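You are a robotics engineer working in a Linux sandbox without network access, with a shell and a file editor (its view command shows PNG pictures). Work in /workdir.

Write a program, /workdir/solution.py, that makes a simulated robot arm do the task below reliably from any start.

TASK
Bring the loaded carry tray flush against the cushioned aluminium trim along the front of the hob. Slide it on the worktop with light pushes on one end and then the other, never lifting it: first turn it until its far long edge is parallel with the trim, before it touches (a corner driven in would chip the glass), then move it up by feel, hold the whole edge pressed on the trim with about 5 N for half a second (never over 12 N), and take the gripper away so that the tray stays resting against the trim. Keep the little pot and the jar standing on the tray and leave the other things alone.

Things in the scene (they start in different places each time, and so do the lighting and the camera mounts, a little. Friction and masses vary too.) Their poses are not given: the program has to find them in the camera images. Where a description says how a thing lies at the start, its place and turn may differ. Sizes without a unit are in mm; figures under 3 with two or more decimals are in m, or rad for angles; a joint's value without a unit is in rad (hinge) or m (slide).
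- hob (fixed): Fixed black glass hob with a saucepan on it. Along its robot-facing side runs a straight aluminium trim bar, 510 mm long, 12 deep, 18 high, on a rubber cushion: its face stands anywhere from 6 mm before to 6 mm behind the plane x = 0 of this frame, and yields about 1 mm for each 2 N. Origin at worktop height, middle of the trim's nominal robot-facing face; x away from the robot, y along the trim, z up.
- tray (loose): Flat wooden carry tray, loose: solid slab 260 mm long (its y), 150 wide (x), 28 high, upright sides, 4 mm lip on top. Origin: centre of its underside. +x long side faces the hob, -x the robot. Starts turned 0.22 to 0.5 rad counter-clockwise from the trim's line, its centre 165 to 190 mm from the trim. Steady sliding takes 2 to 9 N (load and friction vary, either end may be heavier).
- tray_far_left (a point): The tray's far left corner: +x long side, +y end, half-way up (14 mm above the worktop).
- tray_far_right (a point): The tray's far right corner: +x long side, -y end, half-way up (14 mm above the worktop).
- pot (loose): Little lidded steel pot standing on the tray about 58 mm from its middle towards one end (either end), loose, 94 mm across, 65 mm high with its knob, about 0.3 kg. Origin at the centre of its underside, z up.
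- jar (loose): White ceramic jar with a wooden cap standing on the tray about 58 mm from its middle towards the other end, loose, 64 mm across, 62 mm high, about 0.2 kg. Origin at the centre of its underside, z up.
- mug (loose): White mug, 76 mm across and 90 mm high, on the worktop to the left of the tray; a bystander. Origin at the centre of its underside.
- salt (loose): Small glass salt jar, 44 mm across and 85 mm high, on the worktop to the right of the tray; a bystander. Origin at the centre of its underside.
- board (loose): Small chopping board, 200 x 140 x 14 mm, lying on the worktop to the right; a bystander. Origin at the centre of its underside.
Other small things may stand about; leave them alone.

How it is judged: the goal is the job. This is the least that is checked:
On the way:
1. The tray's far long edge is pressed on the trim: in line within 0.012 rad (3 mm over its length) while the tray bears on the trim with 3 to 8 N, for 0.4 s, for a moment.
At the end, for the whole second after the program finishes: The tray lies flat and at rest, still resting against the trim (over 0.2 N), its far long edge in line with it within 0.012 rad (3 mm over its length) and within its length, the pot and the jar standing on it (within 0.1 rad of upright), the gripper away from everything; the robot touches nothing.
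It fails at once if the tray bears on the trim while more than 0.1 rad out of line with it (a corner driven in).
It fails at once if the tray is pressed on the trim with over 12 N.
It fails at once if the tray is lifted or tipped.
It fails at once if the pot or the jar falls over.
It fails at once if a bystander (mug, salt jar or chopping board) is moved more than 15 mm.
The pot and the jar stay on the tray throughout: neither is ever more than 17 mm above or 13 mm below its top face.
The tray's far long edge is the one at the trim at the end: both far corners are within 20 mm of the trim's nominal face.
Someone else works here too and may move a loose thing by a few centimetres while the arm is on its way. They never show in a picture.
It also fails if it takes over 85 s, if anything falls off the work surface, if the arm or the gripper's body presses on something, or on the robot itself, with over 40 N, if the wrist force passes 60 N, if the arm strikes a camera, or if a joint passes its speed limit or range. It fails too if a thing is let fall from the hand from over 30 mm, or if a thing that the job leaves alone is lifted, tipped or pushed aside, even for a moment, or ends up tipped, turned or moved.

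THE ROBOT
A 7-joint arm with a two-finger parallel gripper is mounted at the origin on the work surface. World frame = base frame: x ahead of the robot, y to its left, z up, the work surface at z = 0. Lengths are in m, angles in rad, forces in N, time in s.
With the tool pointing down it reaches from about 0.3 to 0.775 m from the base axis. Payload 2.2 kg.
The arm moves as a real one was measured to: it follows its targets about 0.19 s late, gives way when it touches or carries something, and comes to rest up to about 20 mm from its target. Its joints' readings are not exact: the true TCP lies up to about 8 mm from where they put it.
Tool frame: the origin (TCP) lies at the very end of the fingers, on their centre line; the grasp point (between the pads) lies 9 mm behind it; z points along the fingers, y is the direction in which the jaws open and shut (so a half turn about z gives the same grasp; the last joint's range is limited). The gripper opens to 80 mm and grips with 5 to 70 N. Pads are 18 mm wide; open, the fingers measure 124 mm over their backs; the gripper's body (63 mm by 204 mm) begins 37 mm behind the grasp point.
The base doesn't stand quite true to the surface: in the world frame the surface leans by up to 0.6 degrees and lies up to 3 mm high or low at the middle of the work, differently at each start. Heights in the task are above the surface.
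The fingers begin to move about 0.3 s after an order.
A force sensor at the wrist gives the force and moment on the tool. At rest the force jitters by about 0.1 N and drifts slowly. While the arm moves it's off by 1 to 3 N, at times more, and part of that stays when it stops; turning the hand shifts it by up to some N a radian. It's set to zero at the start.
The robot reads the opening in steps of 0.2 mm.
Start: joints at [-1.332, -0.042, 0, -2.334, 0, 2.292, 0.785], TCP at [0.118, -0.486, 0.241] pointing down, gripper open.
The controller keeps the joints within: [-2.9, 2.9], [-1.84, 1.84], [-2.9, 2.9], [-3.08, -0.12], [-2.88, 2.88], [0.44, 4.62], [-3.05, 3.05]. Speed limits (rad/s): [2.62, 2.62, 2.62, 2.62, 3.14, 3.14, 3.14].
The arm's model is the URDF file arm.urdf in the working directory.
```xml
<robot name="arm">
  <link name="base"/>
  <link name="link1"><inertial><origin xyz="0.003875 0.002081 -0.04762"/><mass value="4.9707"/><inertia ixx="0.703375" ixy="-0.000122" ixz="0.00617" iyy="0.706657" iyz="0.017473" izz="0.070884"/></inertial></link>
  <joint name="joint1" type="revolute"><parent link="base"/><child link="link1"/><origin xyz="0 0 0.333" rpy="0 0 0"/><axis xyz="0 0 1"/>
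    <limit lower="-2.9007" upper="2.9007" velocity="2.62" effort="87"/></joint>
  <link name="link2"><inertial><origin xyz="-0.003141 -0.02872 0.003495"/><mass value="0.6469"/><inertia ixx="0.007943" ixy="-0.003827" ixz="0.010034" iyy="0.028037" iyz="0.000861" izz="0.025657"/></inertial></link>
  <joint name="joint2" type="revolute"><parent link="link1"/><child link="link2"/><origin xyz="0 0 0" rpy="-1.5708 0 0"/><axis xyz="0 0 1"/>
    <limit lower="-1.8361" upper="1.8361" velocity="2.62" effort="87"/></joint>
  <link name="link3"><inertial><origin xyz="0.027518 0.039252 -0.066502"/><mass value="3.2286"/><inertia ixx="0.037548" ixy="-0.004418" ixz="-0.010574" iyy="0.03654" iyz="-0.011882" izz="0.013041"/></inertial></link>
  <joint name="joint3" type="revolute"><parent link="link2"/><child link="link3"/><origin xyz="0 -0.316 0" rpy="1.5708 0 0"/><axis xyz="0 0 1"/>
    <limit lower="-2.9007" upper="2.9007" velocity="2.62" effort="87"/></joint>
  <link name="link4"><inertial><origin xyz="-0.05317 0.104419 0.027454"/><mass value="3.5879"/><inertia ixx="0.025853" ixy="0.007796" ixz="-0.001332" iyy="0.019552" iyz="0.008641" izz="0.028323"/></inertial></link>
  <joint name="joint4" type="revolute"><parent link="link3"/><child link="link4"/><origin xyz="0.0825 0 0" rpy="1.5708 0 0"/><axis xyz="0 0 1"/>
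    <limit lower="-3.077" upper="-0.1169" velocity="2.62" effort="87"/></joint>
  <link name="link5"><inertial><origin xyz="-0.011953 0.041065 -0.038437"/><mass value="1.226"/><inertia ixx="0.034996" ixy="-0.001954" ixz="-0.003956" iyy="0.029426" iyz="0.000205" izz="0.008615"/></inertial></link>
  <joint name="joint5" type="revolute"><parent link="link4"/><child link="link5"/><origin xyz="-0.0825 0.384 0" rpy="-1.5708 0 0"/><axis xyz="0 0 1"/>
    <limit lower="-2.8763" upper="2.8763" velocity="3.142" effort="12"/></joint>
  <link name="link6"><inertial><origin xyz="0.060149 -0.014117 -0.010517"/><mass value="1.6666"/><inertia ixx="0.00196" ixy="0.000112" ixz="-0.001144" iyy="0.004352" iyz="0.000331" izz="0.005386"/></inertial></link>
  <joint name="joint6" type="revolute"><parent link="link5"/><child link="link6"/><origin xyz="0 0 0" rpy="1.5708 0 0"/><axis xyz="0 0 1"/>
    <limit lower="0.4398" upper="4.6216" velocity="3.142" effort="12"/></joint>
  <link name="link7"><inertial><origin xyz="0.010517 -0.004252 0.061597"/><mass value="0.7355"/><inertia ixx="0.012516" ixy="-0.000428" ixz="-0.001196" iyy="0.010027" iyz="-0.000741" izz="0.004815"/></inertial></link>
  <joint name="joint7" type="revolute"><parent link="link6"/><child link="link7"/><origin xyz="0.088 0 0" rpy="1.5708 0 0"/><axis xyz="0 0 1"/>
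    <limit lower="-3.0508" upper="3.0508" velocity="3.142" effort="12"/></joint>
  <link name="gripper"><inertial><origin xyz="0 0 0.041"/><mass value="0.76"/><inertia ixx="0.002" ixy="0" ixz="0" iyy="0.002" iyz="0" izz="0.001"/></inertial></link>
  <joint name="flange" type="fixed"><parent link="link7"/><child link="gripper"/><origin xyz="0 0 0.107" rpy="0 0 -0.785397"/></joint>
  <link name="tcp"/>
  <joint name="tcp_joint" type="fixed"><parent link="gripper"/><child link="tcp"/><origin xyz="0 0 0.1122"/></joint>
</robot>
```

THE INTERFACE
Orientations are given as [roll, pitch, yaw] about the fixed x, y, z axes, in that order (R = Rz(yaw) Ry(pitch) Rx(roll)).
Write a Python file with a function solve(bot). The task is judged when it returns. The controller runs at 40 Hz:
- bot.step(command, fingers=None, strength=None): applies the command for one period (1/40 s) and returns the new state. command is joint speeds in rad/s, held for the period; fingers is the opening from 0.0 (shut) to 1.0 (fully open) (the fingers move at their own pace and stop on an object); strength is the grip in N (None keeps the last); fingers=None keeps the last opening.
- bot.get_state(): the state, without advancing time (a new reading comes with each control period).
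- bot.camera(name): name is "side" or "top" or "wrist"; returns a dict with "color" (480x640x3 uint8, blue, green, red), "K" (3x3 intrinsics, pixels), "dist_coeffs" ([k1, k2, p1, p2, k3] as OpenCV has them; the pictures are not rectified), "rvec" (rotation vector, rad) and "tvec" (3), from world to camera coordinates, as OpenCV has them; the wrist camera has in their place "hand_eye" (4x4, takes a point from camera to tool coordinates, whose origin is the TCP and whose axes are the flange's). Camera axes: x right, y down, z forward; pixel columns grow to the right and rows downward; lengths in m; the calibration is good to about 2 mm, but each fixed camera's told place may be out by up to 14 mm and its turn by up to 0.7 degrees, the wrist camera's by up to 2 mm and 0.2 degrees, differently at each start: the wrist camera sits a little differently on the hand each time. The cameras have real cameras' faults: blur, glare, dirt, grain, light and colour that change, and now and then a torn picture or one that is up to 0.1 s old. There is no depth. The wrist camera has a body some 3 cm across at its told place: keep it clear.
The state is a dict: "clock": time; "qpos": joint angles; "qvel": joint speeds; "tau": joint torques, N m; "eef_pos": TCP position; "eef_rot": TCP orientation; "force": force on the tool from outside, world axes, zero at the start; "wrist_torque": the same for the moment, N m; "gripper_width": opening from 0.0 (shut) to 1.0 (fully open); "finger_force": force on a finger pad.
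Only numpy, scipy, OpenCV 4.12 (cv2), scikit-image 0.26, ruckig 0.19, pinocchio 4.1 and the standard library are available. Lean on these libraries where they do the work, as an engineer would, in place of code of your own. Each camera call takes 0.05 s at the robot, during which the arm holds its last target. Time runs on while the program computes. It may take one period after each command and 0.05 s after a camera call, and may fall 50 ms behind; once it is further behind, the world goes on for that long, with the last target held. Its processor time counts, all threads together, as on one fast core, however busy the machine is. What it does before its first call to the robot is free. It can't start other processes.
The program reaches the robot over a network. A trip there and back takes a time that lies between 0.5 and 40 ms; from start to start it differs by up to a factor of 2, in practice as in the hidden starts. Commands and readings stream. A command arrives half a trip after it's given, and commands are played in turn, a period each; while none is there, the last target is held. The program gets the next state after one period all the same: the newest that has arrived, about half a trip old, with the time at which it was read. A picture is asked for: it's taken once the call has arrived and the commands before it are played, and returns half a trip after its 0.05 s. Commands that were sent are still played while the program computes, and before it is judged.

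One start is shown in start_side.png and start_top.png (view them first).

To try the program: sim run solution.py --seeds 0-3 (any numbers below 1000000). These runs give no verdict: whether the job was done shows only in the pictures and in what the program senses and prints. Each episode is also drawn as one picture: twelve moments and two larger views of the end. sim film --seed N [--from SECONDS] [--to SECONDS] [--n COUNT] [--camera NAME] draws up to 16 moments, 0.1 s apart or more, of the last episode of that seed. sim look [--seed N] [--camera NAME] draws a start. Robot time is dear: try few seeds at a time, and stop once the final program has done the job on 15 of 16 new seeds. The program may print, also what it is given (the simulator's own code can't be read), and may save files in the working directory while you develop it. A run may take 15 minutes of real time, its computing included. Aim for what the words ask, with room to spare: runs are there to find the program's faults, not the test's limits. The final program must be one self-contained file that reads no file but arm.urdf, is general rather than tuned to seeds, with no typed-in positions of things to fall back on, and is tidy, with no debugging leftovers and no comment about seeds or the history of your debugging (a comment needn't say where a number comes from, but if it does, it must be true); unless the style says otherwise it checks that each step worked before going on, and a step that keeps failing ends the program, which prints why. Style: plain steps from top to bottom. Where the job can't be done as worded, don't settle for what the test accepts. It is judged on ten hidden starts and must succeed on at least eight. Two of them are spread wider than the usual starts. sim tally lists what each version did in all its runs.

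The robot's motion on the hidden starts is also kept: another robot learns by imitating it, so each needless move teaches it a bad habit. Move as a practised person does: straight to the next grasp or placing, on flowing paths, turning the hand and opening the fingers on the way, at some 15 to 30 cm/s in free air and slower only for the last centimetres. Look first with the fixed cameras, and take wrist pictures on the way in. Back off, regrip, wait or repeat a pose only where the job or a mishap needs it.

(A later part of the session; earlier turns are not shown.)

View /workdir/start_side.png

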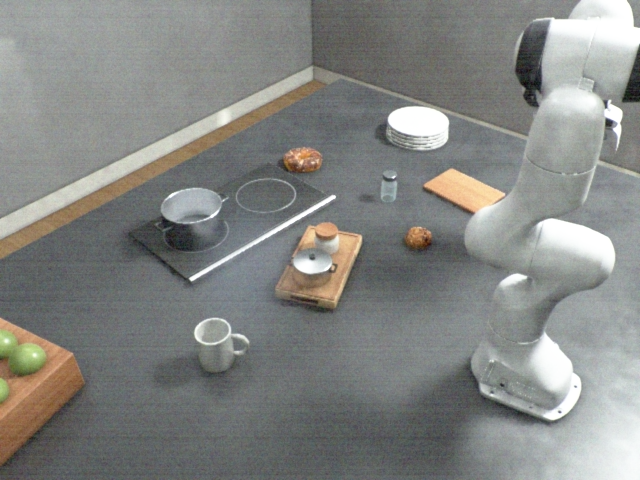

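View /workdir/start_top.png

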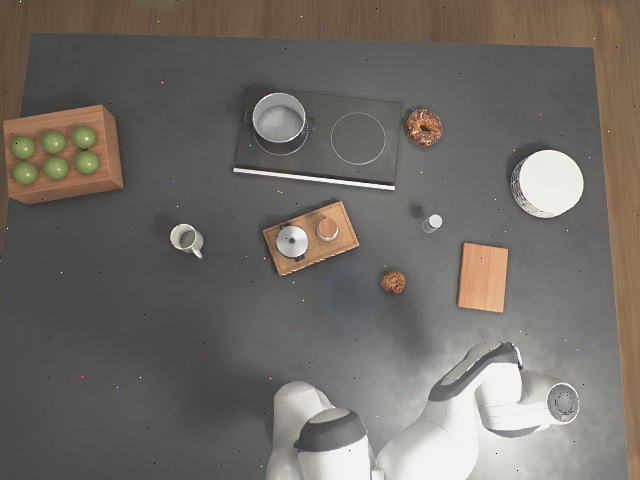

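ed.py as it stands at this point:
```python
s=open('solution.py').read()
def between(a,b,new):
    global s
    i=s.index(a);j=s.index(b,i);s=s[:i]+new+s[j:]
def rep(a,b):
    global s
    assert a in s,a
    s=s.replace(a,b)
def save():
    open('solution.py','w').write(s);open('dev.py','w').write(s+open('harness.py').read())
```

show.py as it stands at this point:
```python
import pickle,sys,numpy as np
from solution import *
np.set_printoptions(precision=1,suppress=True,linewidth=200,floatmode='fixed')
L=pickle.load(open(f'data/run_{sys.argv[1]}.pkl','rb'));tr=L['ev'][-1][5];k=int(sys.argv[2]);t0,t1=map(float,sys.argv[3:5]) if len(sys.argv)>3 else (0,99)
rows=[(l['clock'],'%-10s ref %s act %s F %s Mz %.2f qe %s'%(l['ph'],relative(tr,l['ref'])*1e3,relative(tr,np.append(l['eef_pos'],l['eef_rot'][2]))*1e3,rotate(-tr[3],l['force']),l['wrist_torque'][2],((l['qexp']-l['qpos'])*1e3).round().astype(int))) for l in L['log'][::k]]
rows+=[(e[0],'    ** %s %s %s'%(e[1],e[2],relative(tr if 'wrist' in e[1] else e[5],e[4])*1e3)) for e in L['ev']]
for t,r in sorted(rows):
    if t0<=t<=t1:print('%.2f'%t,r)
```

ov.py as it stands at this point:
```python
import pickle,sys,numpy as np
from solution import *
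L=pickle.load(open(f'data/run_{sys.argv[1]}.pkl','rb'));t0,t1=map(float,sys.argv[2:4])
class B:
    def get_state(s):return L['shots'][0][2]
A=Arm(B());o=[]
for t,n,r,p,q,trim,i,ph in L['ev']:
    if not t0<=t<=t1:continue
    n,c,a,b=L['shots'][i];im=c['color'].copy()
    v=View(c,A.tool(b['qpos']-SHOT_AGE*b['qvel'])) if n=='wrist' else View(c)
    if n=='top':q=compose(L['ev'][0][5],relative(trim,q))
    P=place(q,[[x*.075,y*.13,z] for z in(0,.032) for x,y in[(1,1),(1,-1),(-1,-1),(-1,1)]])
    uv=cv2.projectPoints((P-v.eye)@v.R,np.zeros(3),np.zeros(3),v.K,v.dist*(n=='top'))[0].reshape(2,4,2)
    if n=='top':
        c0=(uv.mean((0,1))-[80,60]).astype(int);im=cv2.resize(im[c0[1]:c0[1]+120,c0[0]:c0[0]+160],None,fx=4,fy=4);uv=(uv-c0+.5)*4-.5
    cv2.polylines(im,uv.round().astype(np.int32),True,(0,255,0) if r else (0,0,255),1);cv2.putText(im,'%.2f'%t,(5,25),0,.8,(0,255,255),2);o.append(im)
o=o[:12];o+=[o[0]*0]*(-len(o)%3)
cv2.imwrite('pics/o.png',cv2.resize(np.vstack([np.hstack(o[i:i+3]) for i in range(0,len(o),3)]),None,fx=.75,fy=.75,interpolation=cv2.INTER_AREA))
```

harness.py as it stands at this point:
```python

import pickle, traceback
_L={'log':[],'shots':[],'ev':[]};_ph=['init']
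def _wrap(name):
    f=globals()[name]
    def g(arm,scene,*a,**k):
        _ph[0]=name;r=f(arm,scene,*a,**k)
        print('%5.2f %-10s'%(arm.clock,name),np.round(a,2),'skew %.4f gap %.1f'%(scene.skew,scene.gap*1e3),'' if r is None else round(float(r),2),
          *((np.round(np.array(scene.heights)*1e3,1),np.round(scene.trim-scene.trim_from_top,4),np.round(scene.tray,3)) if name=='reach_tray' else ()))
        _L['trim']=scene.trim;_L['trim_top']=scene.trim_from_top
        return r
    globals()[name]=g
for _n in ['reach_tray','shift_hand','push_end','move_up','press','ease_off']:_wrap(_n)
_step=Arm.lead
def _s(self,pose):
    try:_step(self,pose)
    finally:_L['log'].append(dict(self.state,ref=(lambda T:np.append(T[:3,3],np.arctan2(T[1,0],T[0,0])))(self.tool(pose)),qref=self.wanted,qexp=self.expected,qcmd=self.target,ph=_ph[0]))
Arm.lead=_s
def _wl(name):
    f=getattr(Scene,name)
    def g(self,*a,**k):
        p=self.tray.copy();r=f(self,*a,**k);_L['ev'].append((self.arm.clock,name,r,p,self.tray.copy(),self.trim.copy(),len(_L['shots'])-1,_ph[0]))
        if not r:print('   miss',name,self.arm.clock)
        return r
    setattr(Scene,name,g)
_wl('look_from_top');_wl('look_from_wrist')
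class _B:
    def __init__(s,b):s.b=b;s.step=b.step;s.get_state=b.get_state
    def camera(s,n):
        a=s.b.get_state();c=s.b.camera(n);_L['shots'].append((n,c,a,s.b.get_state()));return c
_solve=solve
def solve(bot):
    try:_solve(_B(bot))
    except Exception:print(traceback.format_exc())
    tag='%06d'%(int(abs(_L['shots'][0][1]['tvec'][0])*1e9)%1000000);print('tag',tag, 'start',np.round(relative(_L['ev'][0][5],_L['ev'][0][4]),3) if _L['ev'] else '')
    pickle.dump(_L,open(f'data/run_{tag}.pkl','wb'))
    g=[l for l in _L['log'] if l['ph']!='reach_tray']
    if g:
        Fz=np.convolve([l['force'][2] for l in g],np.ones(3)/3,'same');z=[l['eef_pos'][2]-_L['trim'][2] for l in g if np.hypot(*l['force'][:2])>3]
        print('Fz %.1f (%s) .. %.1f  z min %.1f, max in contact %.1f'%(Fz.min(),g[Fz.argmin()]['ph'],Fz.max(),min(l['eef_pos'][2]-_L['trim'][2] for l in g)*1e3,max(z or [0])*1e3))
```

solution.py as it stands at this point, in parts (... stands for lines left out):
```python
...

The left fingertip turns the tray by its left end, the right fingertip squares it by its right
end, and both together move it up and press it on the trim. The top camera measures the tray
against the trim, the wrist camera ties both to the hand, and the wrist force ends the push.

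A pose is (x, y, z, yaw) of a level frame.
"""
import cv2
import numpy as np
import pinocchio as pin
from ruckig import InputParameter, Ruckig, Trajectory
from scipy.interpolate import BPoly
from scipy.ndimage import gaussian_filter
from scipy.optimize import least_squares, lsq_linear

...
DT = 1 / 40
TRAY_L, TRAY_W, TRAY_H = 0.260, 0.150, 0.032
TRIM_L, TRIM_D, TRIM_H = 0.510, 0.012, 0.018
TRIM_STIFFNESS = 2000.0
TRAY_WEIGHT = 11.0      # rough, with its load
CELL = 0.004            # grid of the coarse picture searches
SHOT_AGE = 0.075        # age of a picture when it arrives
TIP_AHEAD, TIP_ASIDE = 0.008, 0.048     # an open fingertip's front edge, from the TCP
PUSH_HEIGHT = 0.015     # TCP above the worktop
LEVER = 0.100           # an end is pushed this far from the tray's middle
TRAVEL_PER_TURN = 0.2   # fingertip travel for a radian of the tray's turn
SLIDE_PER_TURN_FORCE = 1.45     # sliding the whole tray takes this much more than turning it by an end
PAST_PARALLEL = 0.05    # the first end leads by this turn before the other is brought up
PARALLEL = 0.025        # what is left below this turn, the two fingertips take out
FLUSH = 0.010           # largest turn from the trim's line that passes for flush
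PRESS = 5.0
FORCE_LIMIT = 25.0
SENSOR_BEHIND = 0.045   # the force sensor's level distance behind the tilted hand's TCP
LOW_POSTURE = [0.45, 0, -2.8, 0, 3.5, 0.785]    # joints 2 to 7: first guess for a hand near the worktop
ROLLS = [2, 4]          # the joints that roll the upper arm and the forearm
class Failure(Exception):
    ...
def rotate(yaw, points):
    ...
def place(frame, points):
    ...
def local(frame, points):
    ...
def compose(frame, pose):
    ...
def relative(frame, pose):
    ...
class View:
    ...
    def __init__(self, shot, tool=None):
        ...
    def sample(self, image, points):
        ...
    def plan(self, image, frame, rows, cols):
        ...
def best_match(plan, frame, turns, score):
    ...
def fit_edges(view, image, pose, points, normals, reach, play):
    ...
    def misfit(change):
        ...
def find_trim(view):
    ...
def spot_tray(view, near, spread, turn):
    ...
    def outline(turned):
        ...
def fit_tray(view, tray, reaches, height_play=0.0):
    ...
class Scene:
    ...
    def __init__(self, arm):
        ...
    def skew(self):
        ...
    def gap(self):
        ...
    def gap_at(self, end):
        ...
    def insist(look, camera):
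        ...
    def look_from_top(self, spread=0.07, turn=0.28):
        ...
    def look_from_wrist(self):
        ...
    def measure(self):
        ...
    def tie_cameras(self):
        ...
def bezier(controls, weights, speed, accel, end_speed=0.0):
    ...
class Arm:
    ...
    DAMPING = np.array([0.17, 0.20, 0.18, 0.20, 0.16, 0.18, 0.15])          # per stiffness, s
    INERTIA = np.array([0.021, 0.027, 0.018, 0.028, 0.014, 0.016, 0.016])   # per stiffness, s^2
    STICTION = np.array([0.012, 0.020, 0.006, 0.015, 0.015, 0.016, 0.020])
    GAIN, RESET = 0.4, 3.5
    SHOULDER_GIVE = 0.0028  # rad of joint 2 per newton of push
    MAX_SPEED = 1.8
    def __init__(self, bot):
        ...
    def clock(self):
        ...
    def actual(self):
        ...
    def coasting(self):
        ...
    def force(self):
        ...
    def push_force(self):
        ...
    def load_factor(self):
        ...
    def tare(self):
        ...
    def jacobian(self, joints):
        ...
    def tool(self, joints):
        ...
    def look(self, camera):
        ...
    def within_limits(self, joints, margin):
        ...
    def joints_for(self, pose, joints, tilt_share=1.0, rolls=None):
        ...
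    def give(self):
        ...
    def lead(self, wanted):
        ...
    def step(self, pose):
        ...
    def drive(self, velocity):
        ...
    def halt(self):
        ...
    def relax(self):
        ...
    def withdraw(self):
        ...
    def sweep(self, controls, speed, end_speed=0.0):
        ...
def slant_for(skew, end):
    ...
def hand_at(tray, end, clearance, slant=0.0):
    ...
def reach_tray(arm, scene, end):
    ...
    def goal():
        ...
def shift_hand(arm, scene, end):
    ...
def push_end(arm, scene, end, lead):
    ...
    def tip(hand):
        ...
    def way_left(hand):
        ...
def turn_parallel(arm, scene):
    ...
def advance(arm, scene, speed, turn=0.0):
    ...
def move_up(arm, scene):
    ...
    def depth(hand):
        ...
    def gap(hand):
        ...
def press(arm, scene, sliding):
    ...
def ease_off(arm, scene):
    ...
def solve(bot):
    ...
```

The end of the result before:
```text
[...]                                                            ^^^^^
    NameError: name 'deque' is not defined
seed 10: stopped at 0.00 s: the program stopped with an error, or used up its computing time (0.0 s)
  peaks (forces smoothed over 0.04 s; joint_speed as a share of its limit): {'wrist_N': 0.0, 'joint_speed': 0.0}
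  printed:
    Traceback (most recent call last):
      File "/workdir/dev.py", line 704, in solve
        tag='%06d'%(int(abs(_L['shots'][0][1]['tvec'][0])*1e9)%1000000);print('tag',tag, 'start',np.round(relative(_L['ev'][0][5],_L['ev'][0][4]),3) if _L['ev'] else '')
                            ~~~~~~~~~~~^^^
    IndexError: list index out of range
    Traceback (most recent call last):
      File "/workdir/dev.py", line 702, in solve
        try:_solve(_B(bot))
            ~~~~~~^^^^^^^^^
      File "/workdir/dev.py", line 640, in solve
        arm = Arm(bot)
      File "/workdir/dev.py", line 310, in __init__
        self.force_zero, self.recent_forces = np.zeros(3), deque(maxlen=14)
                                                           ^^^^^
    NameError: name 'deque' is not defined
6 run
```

```bash
cd /workdir; cat >> harness.py <<'E'
        tr=_L['trim'];tops=[e for e in _L['ev'] if 'top' in e[1] and e[2]]
        print('moved',np.round((relative(tops[1][5],tops[1][4])-relative(tops[0][5],tops[0][4]))*1e3))
        p=[l for l in g if l['ph'] in('move_up','press')]
        if p:
            x=np.array([local(tr,l['eef_pos'])[0] for l in p]);x=(x[-1]-x)*1e3;F=np.array([l['pf'] for l in p])
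            print('F at mm',' '.join('%d:%.1f/%.1f'%(d,*F[abs(x-d)<.5+d/10].mean(0)) for d in(16,12,9,7,5,4,3,2,1) if (abs(x-d)<.5+d/10).any()),'end %.1f/%.1f'%tuple(F[-1]))
E
sed -i "s/qref=self.wanted,/qref=self.wanted,pf=(self.push_force,self.force[2]),/" harness.py
python3 - <<'E'
from ed import *
rep("import cv2\n","from collections import deque\n\nimport cv2\n");save()
E
sim run dev.py --seeds 9 | tee o.txt; grep -q Done o.txt && sim run dev.py --seeds 0,2,3,5,10
```

```text
seed 9: ran (18.2 s)
  peaks (forces smoothed over 0.04 s; joint_speed as a share of its limit): {'wrist_N': 12.25, 'joint_speed': 0.35}
  printed:
     4.17 reach_tray [1.] skew 0.2252 gap 96.8  [1.6] [-0.0034 -0.0113  0.      0.0342] [ 0.48  -0.107  0.002  0.311]
     6.45 push_end   [1.   0.05] skew -0.0447 gap 69.3 
     7.83 shift_hand [-1.] skew -0.0424 gap 68.1 
     8.47 push_end   [-1.  0.] skew -0.0020 gap 64.6 
     9.55 shift_hand [0] skew 0.0027 gap 64.5 
    12.31 move_up    [] skew -0.0022 gap 9.9 6.09
    14.10 press      [6.09] skew -0.0016 gap -2.2 5.14
    15.62 ease_off   [] skew -0.0019 gap -2.6 1.0
    Done: pressed with 5.1 N; the tray rests 0.002 rad from the trim's line.
    tag 483781 start [-0.169  0.034  0.     0.227]
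    Fz -3.8 (move_up) .. 4.6  z min 10.8, max in contact 16.2
    moved [-0.  0.  2. -2.]
    F at mm 16:5.5/-0.6 12:5.5/-1.5 9:5.6/-0.8 7:5.4/-1.0 5:5.4/-0.9 4:5.3/-1.0 3:6.7/0.3 2:7.9/0.9 1:10.4/2.0 end 11.9/1.5
seed 9 drawn, picture: /workdir/pics/film_30_9.png
1 run
seed 0: ran (19.92 s, 0.05 s of it while the program computed)
  peaks (forces smoothed over 0.04 s; joint_speed as a share of its limit): {'wrist_N': 11.36, 'joint_speed': 0.34}
  printed:
     4.75 reach_tray [1.] skew 0.3745 gap 103.7  [3.8 4.7 4.8] [-0.0026  0.0109  0.      0.0382] [0.571 0.091 0.005 0.305]
     7.56 push_end   [1.   0.05] skew -0.0432 gap 63.3 
     8.95 shift_hand [-1.] skew -0.0553 gap 61.8 
    10.07 push_end   [-1.  0.] skew -0.0058 gap 56.6 
    11.18 shift_hand [0] skew 0.0027 gap 55.9 
    13.68 move_up    [] skew -0.0044 gap 6.9 5.23
    15.72 press      [5.23] skew -0.0033 gap 0.1 5.02
    17.29 ease_off   [] skew -0.0035 gap 0.1 1.0
    Done: pressed with 5.0 N; the tray rests 0.003 rad from the trim's line.
    tag 807032 start [-0.172  0.011  0.     0.374]
    Fz -3.8 (ease_off) .. 5.2  z min 13.4, max in contact 26.3
    moved [-1. -1.  5.  0.]
    F at mm 16:5.6/1.5 12:5.6/1.4 9:6.0/1.3 7:5.9/1.3 5:6.0/1.4 4:6.1/1.5 3:6.9/1.7 2:7.9/1.8 1:9.6/1.8 end 11.0/1.4
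seed 2: ran (18.66 s)
  peaks (forces smoothed over 0.04 s; joint_speed as a share of its limit): {'wrist_N': 11.63, 'joint_speed': 0.31}
  printed:
     4.42 reach_tray [1.] skew 0.3015 gap 101.6  [-2.1 -2.1 -0.3] [-0.0083 -0.0121  0.      0.0027] [ 0.532 -0.047 -0.002  0.218]
     6.63 push_end   [1.   0.05] skew -0.0267 gap 67.1 
     8.03 shift_hand [-1.] skew -0.0559 gap 63.3 
     8.93 push_end   [-1.  0.] skew -0.0120 gap 59.7 
    10.05 shift_hand [0] skew -0.0035 gap 59.0 
    12.64 move_up    [] skew -0.0210 gap 13.6 6.49
    14.51 press      [6.49] skew -0.0065 gap -2.1 4.49
    16.07 ease_off   [] skew -0.0069 gap -2.4 1.0
    Done: pressed with 4.5 N; the tray rests 0.007 rad from the trim's line.
    tag 788203 start [-0.174 -0.029  0.     0.301]
    Fz -2.6 (ease_off) .. 5.2  z min 7.6, max in contact 14.8
    moved [ 0.  0. -2.  1.]
    F at mm 16:6.3/0.1 12:6.5/0.2 9:6.7/0.5 7:6.5/0.0 5:6.8/0.4 4:8.3/1.4 3:9.3/1.8 2:10.7/1.6 1:11.2/1.1 end 11.6/1.1
seed 3: ran (19.53 s, 0.07 s of it while the program computed)
  peaks (forces smoothed over 0.04 s; joint_speed as a share of its limit): {'wrist_N': 13.31, 'joint_speed': 0.33}
  printed:
     4.41 reach_tray [1.] skew 0.4294 gap 106.3  [-3.1 -0.7] [0.0032 0.018  0.     0.0282] [ 0.522  0.023 -0.002  0.471]
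     7.57 push_end   [1.   0.05] skew -0.0471 gap 59.5 
     8.93 shift_hand [-1.] skew -0.0549 gap 58.1 
     9.84 push_end   [-1.  0.] skew -0.0076 gap 53.9 
    10.96 shift_hand [0] skew -0.0004 gap 53.8 
    13.51 move_up    [] skew 0.0157 gap 14.0 5.67
    15.39 press      [5.67] skew 0.0056 gap -9.5 5.37
    16.88 ease_off   [] skew 0.0061 gap -9.5 1.0
    Done: pressed with 5.4 N; the tray rests 0.006 rad from the trim's line.
    tag 369734 start [-0.175 -0.004  0.     0.429]
    Fz -3.5 (move_up) .. 5.2  z min 7.8, max in contact 15.9
    moved [ 0.  0. -2.  0.]
    F at mm 16:5.9/0.6 12:5.9/0.4 9:5.9/0.4 7:5.8/0.3 5:6.0/1.0 4:6.0/0.6 3:7.1/1.2 2:7.6/0.9 1:10.1/2.4 end 12.2/2.4
seed 5: ran (19.19 s, 0.05 s of it while the program computed)
  peaks (forces smoothed over 0.04 s; joint_speed as a share of its limit): {'wrist_N': 11.45, 'joint_speed': 0.34}
  printed:
     4.83 reach_tray [1.] skew 0.2349 gap 102.6  [-6.7 -0.1  0.5  1.7] [0.0104 0.0136 0.     0.0349] [0.528 0.122 0.    0.216]
     6.94 push_end   [1.   0.05] skew -0.0421 gap 76.7 
     8.31 shift_hand [-1.] skew -0.0563 gap 75.1 
     9.21 push_end   [-1.  0.] skew -0.0002 gap 69.6 
    10.32 shift_hand [0] skew 0.0018 gap 68.9 
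    13.15 move_up    [] skew -0.0068 gap 11.7 4.7
    15.14 press      [4.7] skew -0.0038 gap -0.8 5.19
    16.60 ease_off   [] skew -0.0003 gap -0.8 1.0
    Done: pressed with 5.2 N; the tray rests 0.000 rad from the trim's line.
    tag 156304 start [-0.175 -0.01   0.     0.235]
    Fz -3.0 (move_up) .. 4.7  z min 7.6, max in contact 16.7
    moved [-0.  0.  0. -0.]
    F at mm 16:5.0/1.3 12:5.0/0.8 9:4.9/0.5 7:5.1/0.6 5:5.0/0.9 4:6.0/1.3 3:6.8/1.2 2:8.0/1.5 1:9.0/1.6 end 10.7/1.8
seed 10: ran (19.25 s)
  peaks (forces smoothed over 0.04 s; joint_speed as a share of its limit): {'wrist_N': 10.89, 'joint_speed': 0.34}
  printed:
     4.14 reach_tray [1.] skew 0.3437 gap 115.1  [-0.1  0.5] [0.008  0.0061 0.     0.0356] [ 0.484 -0.095  0.     0.299]
     6.82 push_end   [1.   0.05] skew -0.0412 gap 78.7 
     8.20 shift_hand [-1.] skew -0.0516 gap 77.0 
     9.10 push_end   [-1.  0.] skew -0.0040 gap 72.4 
    10.22 shift_hand [0] skew 0.0007 gap 72.1 
    13.32 move_up    [] skew -0.0006 gap 10.5 4.75
    15.31 press      [4.75] skew 0.0004 gap -3.3 5.03
    16.67 ease_off   [] skew -0.0019 gap -3.0 1.0
    Done: pressed with 5.0 N; the tray rests 0.002 rad from the trim's line.
    tag 385076 start [-0.186  0.016  0.     0.342]
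    Fz -3.2 (move_up) .. 3.8  z min 9.5, max in contact 15.7
    moved [-0. -0.  0.  1.]
    F at mm 16:4.4/-1.0 12:4.3/-0.9 9:4.4/-0.9 7:4.4/-1.1 5:4.3/-0.7 4:4.7/-0.6 3:5.5/-0.4 2:6.6/-0.3 1:8.4/0.6 end 10.5/1.5
seed 0 drawn, picture: /workdir/pics/film_35_0.png
seed 2 drawn, picture: /workdir/pics/film_35_2.png
seed 3 drawn, picture: /workdir/pics/film_35_3.png
seed 5 drawn, picture: /workdir/pics/film_35_5.png
seed 10 drawn, picture: /workdir/pics/film_35_10.png
5 run
```

```bash
cd /workdir; python3 show.py 807032 4 16.4 19; python3 show.py 788203 4 15.7 17; python3 ov.py 369734 11.5 20
```

View /workdir/pics/o.png

```text
16.45 ease_off   ref [-149.6   15.8   19.7   -0.0] act [-156.1   15.2   20.0    1.0] F [-9.4  1.2  3.3] Mz 0.11 qe [-5 13  3 16  0 13 -1]
16.55 ease_off   ref [-149.6   15.8   19.7   -0.0] act [-156.2   15.2   19.9    1.4] F [-9.0  1.7  3.7] Mz 0.15 qe [-5 13  3 16  1 13 -1]
16.65 ease_off   ref [-149.6   15.8   19.7   -0.0] act [-156.2   15.1   19.9    1.7] F [-8.3  2.0  3.4] Mz 0.15 qe [-5 13  3 16  1 14 -1]
16.75 ease_off   ref [-149.6   15.8   19.7   -0.0] act [-156.3   15.1   19.9    2.3] F [-7.3  2.4  2.4] Mz 0.19 qe [-5 14  4 16  2 16  0]
16.85 ease_off   ref [-149.6   15.8   19.7   -0.0] act [-156.4   15.0   20.0    2.6] F [-6.2  2.5  2.1] Mz 0.20 qe [-5 14  4 17  2 16  0]
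16.95 ease_off   ref [-149.6   15.8   19.7   -0.0] act [-156.5   14.6   19.8    2.7] F [-4.5  1.7  0.4] Mz 0.17 qe [-5 14  4 17  2 16  0]
17.05 ease_off   ref [-149.6   15.8   19.7   -0.0] act [-156.7   13.2   19.6    2.7] F [-3.3  1.2  0.1] Mz 0.13 qe [-5 14  6 18  2 16  1]
17.15 ease_off   ref [-149.6   15.8   19.7   -0.0] act [-156.9   11.5   19.4    2.7] F [-2.9  0.8  0.1] Mz 0.09 qe [-5 14  8 19  2 17  2]
17.29     ** look_from_top True [-75.1  18.5   4.7  -3.5]
17.32 ease_off   ref [-149.6   15.8   19.7   -0.0] act [-157.3    9.3   19.0    1.2] F [-1.6 -0.2 -0.4] Mz 0.03 qe [-5 14 11 21  2 16  3]
17.42 ease_off   ref [-150.1   15.6   19.9   -0.3] act [-157.4    8.0   18.9    0.3] F [-1.5 -0.7 -0.8] Mz 0.03 qe [-5 14 13 22  2 17  3]
17.52 ease_off   ref [-152.8   14.7   20.9   -1.4] act [-157.1    7.9   19.3    0.2] F [-2.4 -0.6 -1.9] Mz 0.02 qe [-5 14 13 22  2 16  3]
17.62 ease_off   ref [-158.4   12.8   23.7   -4.1] act [-156.7    8.2   21.7   -0.6] F [-4.2 -0.4 -3.9] Mz 0.04 qe [-5 17 14 21  2 16  3]
17.72 ease_off   ref [-166.7   10.2   28.9   -8.4] act [-157.0    8.5   26.3   -2.3] F [-3.0  0.1 -1.7] Mz 0.05 qe [-5 23 13 19  3 16  3]
17.82 ease_off   ref [-176.9    7.2   36.9  -14.3] act [-158.3    8.3   32.2   -5.5] F [-0.5 -0.4 -0.7] Mz 0.01 qe [-5 26 13 14  3 17  3]
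17.92 ease_off   ref [-187.8    4.3   47.1  -21.0] act [-163.2    7.0   39.3  -10.3] F [-0.1  0.4 -0.6] Mz 0.03 qe [-5 28 14 12  3 17  3]
18.02 ease_off   ref [-198.2    1.8   57.9  -27.7] act [-172.7    4.4   46.8  -16.0] F [-1.2 -0.1 -0.9] Mz 0.00 qe [-5 31 13 13  3 16  3]
18.12 ease_off   ref [-207.2   -0.1   67.7  -33.6] act [-184.3    1.2   55.2  -22.8] F [-0.9 -0.3 -1.0] Mz 0.01 qe [-5 32 13 16  2 17  3]
18.22 ease_off   ref [-213.8   -1.5   75.1  -38.0] act [-195.7   -1.4   64.9  -29.6] F [-1.7 -1.5 -0.6] Mz 0.00 qe [-5 33 13 16  3 16  3]
18.32 ease_off   ref [-218.1   -2.3   79.9  -40.8] act [-205.7   -3.5   74.9  -36.2] F [-1.2 -0.6 -0.1] Mz -0.01 qe [-5 34 13 16  3 16  3]
18.42 ease_off   ref [-220.0   -2.7   82.0  -42.0] act [-213.9   -5.1   83.4  -41.5] F [-1.8 -0.5  0.4] Mz 0.00 qe [-5 35 13 15  3 17  3]
18.52 ease_off   ref [-220.4   -2.8   82.5  -42.3] act [-220.2   -6.3   89.2  -44.8] F [-1.6 -0.7  0.0] Mz 0.02 qe [-5 35 13 15  3 17  3]
15.76 ease_off   ref [-153.2  -28.6   12.9   -0.1] act [-160.7  -30.3   11.8   10.4] F [-3.3 -0.6  1.8] Mz -0.03 qe [ 26  10 -15  17  22   8   4]
15.86 ease_off   ref [-153.2  -28.6   12.9   -0.1] act [-160.8  -30.3   11.8   10.4] F [-2.3 -0.6  1.2] Mz -0.05 qe [ 26  10 -15  17  22   8   4]
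15.96 ease_off   ref [-153.2  -28.6   12.9   -0.1] act [-161.0  -30.2   11.7   10.5] F [-1.0 -0.2  0.7] Mz -0.03 qe [ 26  10 -16  18  22   8   4]
16.07     ** look_from_top True [-72.6 -30.6  -2.1  -6.9]
16.12 ease_off   ref [-153.2  -28.6   12.9   -0.1] act [-161.5  -29.1   11.5   11.6] F [-0.4  0.2  0.2] Mz 0.00 qe [ 26  10 -17  19  22   8   4]
16.23 ease_off   ref [-154.2  -28.6   13.3   -0.1] act [-161.6  -28.4   11.4   12.2] F [-0.1  0.2  0.2] Mz 0.01 qe [ 26  10 -18  19  22   8   4]
16.32 ease_off   ref [-157.9  -28.6   14.8   -0.1] act [-161.0  -28.3   12.6   12.3] F [-1.7  0.2 -1.5] Mz 0.05 qe [ 26  11 -18  18  22   8   4]
16.43 ease_off   ref [-164.8  -28.5   18.3   -0.2] act [-160.8  -28.4   15.8   12.4] F [-2.5  0.3 -2.6] Mz 0.04 qe [ 26  16 -18  18  22   8   4]
16.52 ease_off   ref [-174.3  -28.4   24.4   -0.3] act [-161.3  -28.3   20.9   13.2] F [-0.1 -0.4 -0.7] Mz 0.03 qe [ 26  22 -19  17  23   8   4]
16.62 ease_off   ref [-185.4  -28.2   33.2   -0.5] act [-163.4  -28.4   27.0   13.4] F [ 0.4  0.4 -0.5] Mz -0.01 qe [ 26  25 -18  12  23   8   4]
16.73 ease_off   ref [-196.9  -28.1   43.7   -0.6] act [-170.4  -28.3   33.7   13.7] F [ 0.0 -0.6 -0.4] Mz 0.01 qe [ 26  27 -18  11  23   8   4]
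16.82 ease_off   ref [-207.5  -27.9   54.2   -0.7] act [-181.5  -28.1   41.2   14.1] F [-0.4 -0.1  0.1] Mz -0.01 qe [ 26  29 -18  14  23   8   4]
16.93 ease_off   ref [-216.2  -27.8   63.4   -0.8] act [-193.8  -28.0   50.0   14.6] F [-0.3 -0.3  0.7] Mz 0.00 qe [ 26  29 -18  16  23   8   4]
```

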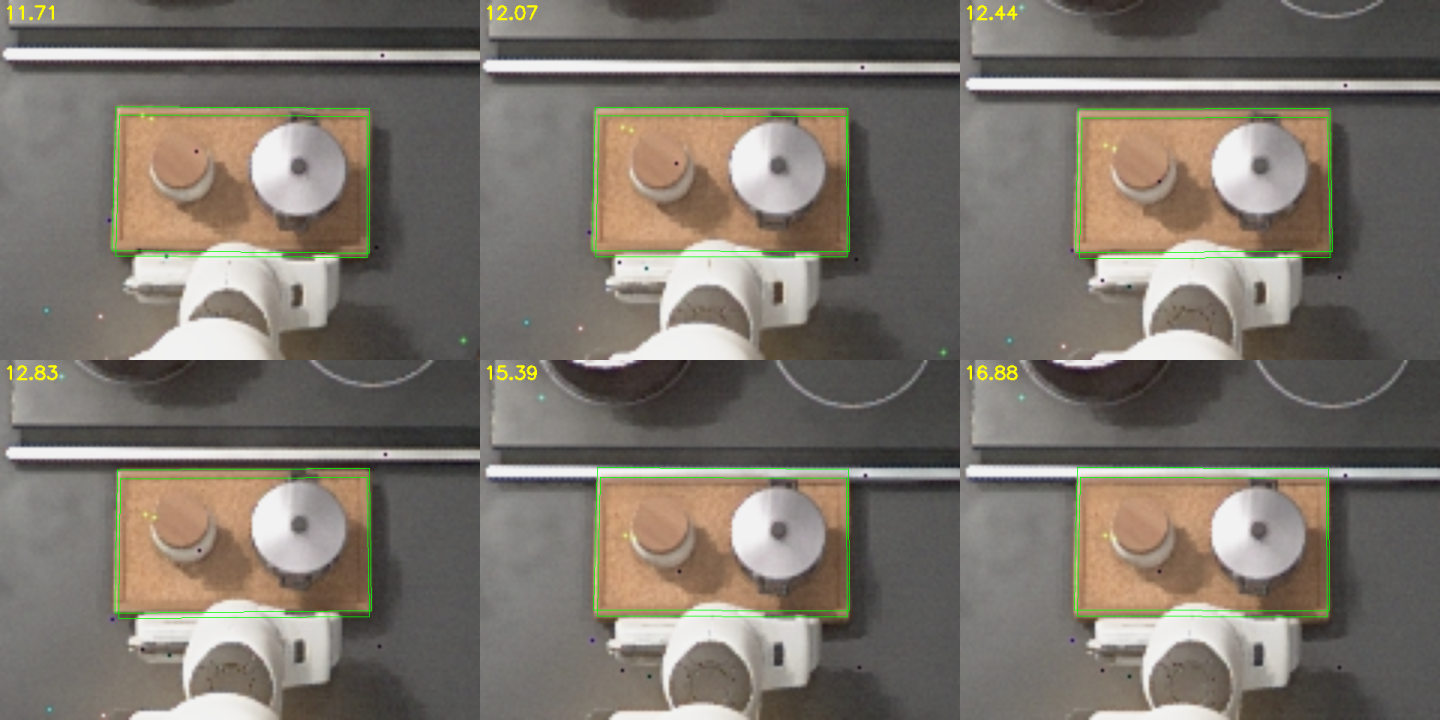

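```bash
cd /workdir; cat > t6.py <<'E'
import pickle,glob
from solution import *
np.set_printoptions(precision=1,suppress=True,linewidth=200,floatmode='fixed',sign=' ')
for f in sorted(glob.glob('data/run_*')):
    L=pickle.load(open(f,'rb'));tt=L['ev'][0][5];E=[e for e in L['ev'] if 'top' in e[1]];print(f)
    for k in(.9,1.05,1.2):
        o=[]
        for e in E:
            c=L['shots'][e[6]][1];v=View(c);im=cv2.medianBlur(c['color'],3).astype('f');v.warm=im[...,2]-k*im[...,0]
            p,s=fit_tray(v,spot_tray(v,compose(tt,relative(e[5],e[4])),.07,.28),(.012,.009));r=relative(tt,p);o.append([-r[0]*1e3-75,r[3]*1e3,*s])
        o=np.array(o);print('  ',k,'start',o[:4,0],o[:3,1],'last gap',o[-3:,0],'skew',o[-3:,1],'seen',o[:,2:4].sum(1).min().round(2),o[:,4:].sum(1).min().round(2))
E
python3 t6.py
```

```text
data/run_156304.pkl
   0.9 start [ 100.5  100.5  100.6  100.5] [ 234.9  235.1  235.0] last gap [11.7 -0.8 -0.8] skew [-7.0 -3.9 -0.3] seen 0.88 1.93
   1.05 start [ 100.5  100.5  100.6  100.5] [ 234.8  234.7  234.6] last gap [11.6 -0.9 -0.8] skew [-7.2 -3.5  0.1] seen 0.92 1.9
   1.2 start [ 100.4  100.5  100.5  100.4] [ 235.0  234.5  234.6] last gap [ 5.2 -1.0 -0.9] skew [-11.3  -3.0   0.2] seen 0.83 1.8
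data/run_296298.pkl
   0.9 start [ 101.4  101.5  101.5  101.5] [ 373.4  374.1  374.1] last gap [22.9 16.4 -4.2] skew [-29.7 -28.8   3.8] seen 0.83 1.98
   1.05 start [ 101.4  101.5  101.5  101.5] [ 373.0  373.9  373.9] last gap [22.9 16.4 -3.4] skew [-30.0 -28.8   3.7] seen 1.0 1.98
   1.2 start [ 101.5  101.5  101.5  101.6] [ 373.1  373.7  373.6] last gap [22.8 16.2 -3.1] skew [-30.3 -29.2   3.1] seen 0.93 1.98
data/run_369734.pkl
   0.9 start [ 99.9  99.5  99.6  99.7] [ 429.2  429.3  429.4] last gap [14.0 -9.5 -9.5] skew [ 15.6   5.5   6.1] seen 1.0 1.7
   1.05 start [ 99.9  99.5  99.5  99.8] [ 428.7  429.1  429.0] last gap [13.9 -0.6 -0.6] skew [ 15.6   7.9   7.5] seen 1.02 1.72
   1.2 start [ 99.9  99.5  99.6  99.8] [ 428.4  429.2  429.5] last gap [ 3.3 -0.6 -0.6] skew [ 9.0  8.0  7.4] seen 0.93 1.8
data/run_385076.pkl
   0.9 start [ 110.7  110.7  110.8  110.7] [ 342.2  343.8  343.8] last gap [10.5 -3.4 -3.0] skew [-0.6  0.7 -2.0] seen 0.83 1.97
   1.05 start [ 110.6  110.7  110.7  110.7] [ 342.1  343.8  343.7] last gap [10.3 -2.8 -2.8] skew [ 0.0 -2.9 -3.8] seen 1.0 1.98
   1.2 start [ 110.6  110.7  110.6  110.7] [ 341.9  343.6  343.4] last gap [ 7.2 -2.7 -2.8] skew [ 2.8 -2.6 -3.2] seen 0.77 1.98
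data/run_426416.pkl
   0.9 start [ 92.1  92.7  92.7  92.7] [ 445.7  446.3  445.9] last gap [ 23.4   1.4   1.4] skew [ 6.5 -1.7 -1.3] seen 0.87 1.97
   1.05 start [ 92.1  92.7  92.7  92.7] [ 445.7  446.4  446.3] last gap [ 23.1   1.8   1.8] skew [ 7.7  1.6  1.5] seen 0.97 1.97
   1.2 start [ 92.1  92.7  92.8  92.7] [ 445.7  446.8  446.9] last gap [ 22.9   1.8   1.8] skew [ 6.6  1.9  2.2] seen 0.95 1.9
data/run_447290.pkl
   0.9 start [ 105.2  106.2  106.1  106.3] [ 410.8  410.3  409.3] last gap [18.3 -0.6 -0.7] skew [ 3.5 -2.3 -3.5] seen 1.03 1.97
   1.05 start [ 105.2  106.2  106.1  106.3] [ 411.1  410.5  409.6] last gap [18.1 -0.8 -0.8] skew [ 3.9 -1.3 -3.2] seen 1.08 1.97
   1.2 start [ 105.2  106.2  106.2  106.4] [ 412.0  410.7  409.6] last gap [18.0 -0.8 -0.8] skew [ 3.8 -0.7 -3.0] seen 1.12 1.93
data/run_483781.pkl
   0.9 start [ 94.5  94.9  94.9  94.9] [ 226.8  225.2  226.5] last gap [ 9.9 -2.2 -2.6] skew [-2.2 -1.7 -1.9] seen 1.07 1.95
   1.05 start [ 94.5  94.9  94.9  95.0] [ 226.8  224.9  226.3] last gap [ 9.5 -2.2 -2.7] skew [-3.6 -2.2 -2.3] seen 1.12 1.93
   1.2 start [ 94.6  94.9  95.0  95.3] [ 227.0  225.3  226.4] last gap [ 6.2 -2.0 -2.5] skew [12.7 -3.7 -2.4] seen 1.05 1.87
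data/run_576836.pkl
   0.9 start [ 87.2  86.8  86.9  86.9] [ 484.9  487.5  485.3] last gap [27.4 -2.0 -2.1] skew [-10.2   1.9   1.9] seen 0.83 1.3
   1.05 start [ 87.2  86.8  86.8  86.9] [ 484.6  487.6  485.2] last gap [27.3 -2.0 -2.3] skew [-10.2   2.7   3.1] seen 0.97 1.3
   1.2 start [ 87.2  86.8  86.8  86.9] [ 484.3  487.6  484.9] last gap [27.3 -2.2 -2.5] skew [-10.4   2.2   2.6] seen 0.98 1.27
data/run_649181.pkl
   0.9 start [ 106.2  107.4  107.4  107.4] [ 461.3  461.2  460.9] last gap [16.7 -0.3 -0.9] skew [ 3.3 -6.8 -1.9] seen 0.83 1.23
   1.05 start [ 106.2  107.4  107.4  107.4] [ 461.0  461.3  461.1] last gap [16.5 -0.6 -0.9] skew [ 4.1 -6.6 -1.3] seen 0.87 1.22
   1.2 start [ 106.1  107.3  107.3  107.4] [ 461.1  461.7  461.4] last gap [16.3 -0.6 -1.0] skew [ 5.0 -5.4 -2.1] seen 0.8 1.25
data/run_788203.pkl
   0.9 start [ 98.7  98.2  98.3  98.2] [ 301.0  301.7  300.2] last gap [13.6 -2.1 -2.4] skew [-21.0  -6.6  -7.0] seen 0.87 1.78
   1.05 start [ 98.7  98.2  98.4  98.2] [ 300.9  301.0  299.8] last gap [13.5 -2.0 -2.3] skew [-20.4  -7.6  -7.7] seen 0.93 1.8
   1.2 start [ 98.7  98.2  98.4  98.4] [ 300.4  300.9  299.7] last gap [13.3 -2.1 -2.4] skew [-20.3  -7.4  -7.8] seen 0.95 1.75
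data/run_807032.pkl
   0.9 start [ 97.2  98.5  98.5  98.5] [ 374.4  374.4  374.7] last gap [ 6.9  0.1  0.1] skew [-4.6 -3.2 -3.5] seen 0.6 1.95
   1.05 start [ 97.1  98.4  98.5  98.4] [ 373.9  374.3  374.5] last gap [ 6.4  0.0  0.0] skew [-2.2 -3.2 -3.2] seen 0.73 1.95
   1.2 start [ 97.1  98.4  98.4  98.4] [ 373.4  374.0  374.3] last gap [ 6.1  0.1  0.1] skew [-1.6 -1.5 -0.9] seen 0.87 1.95
```

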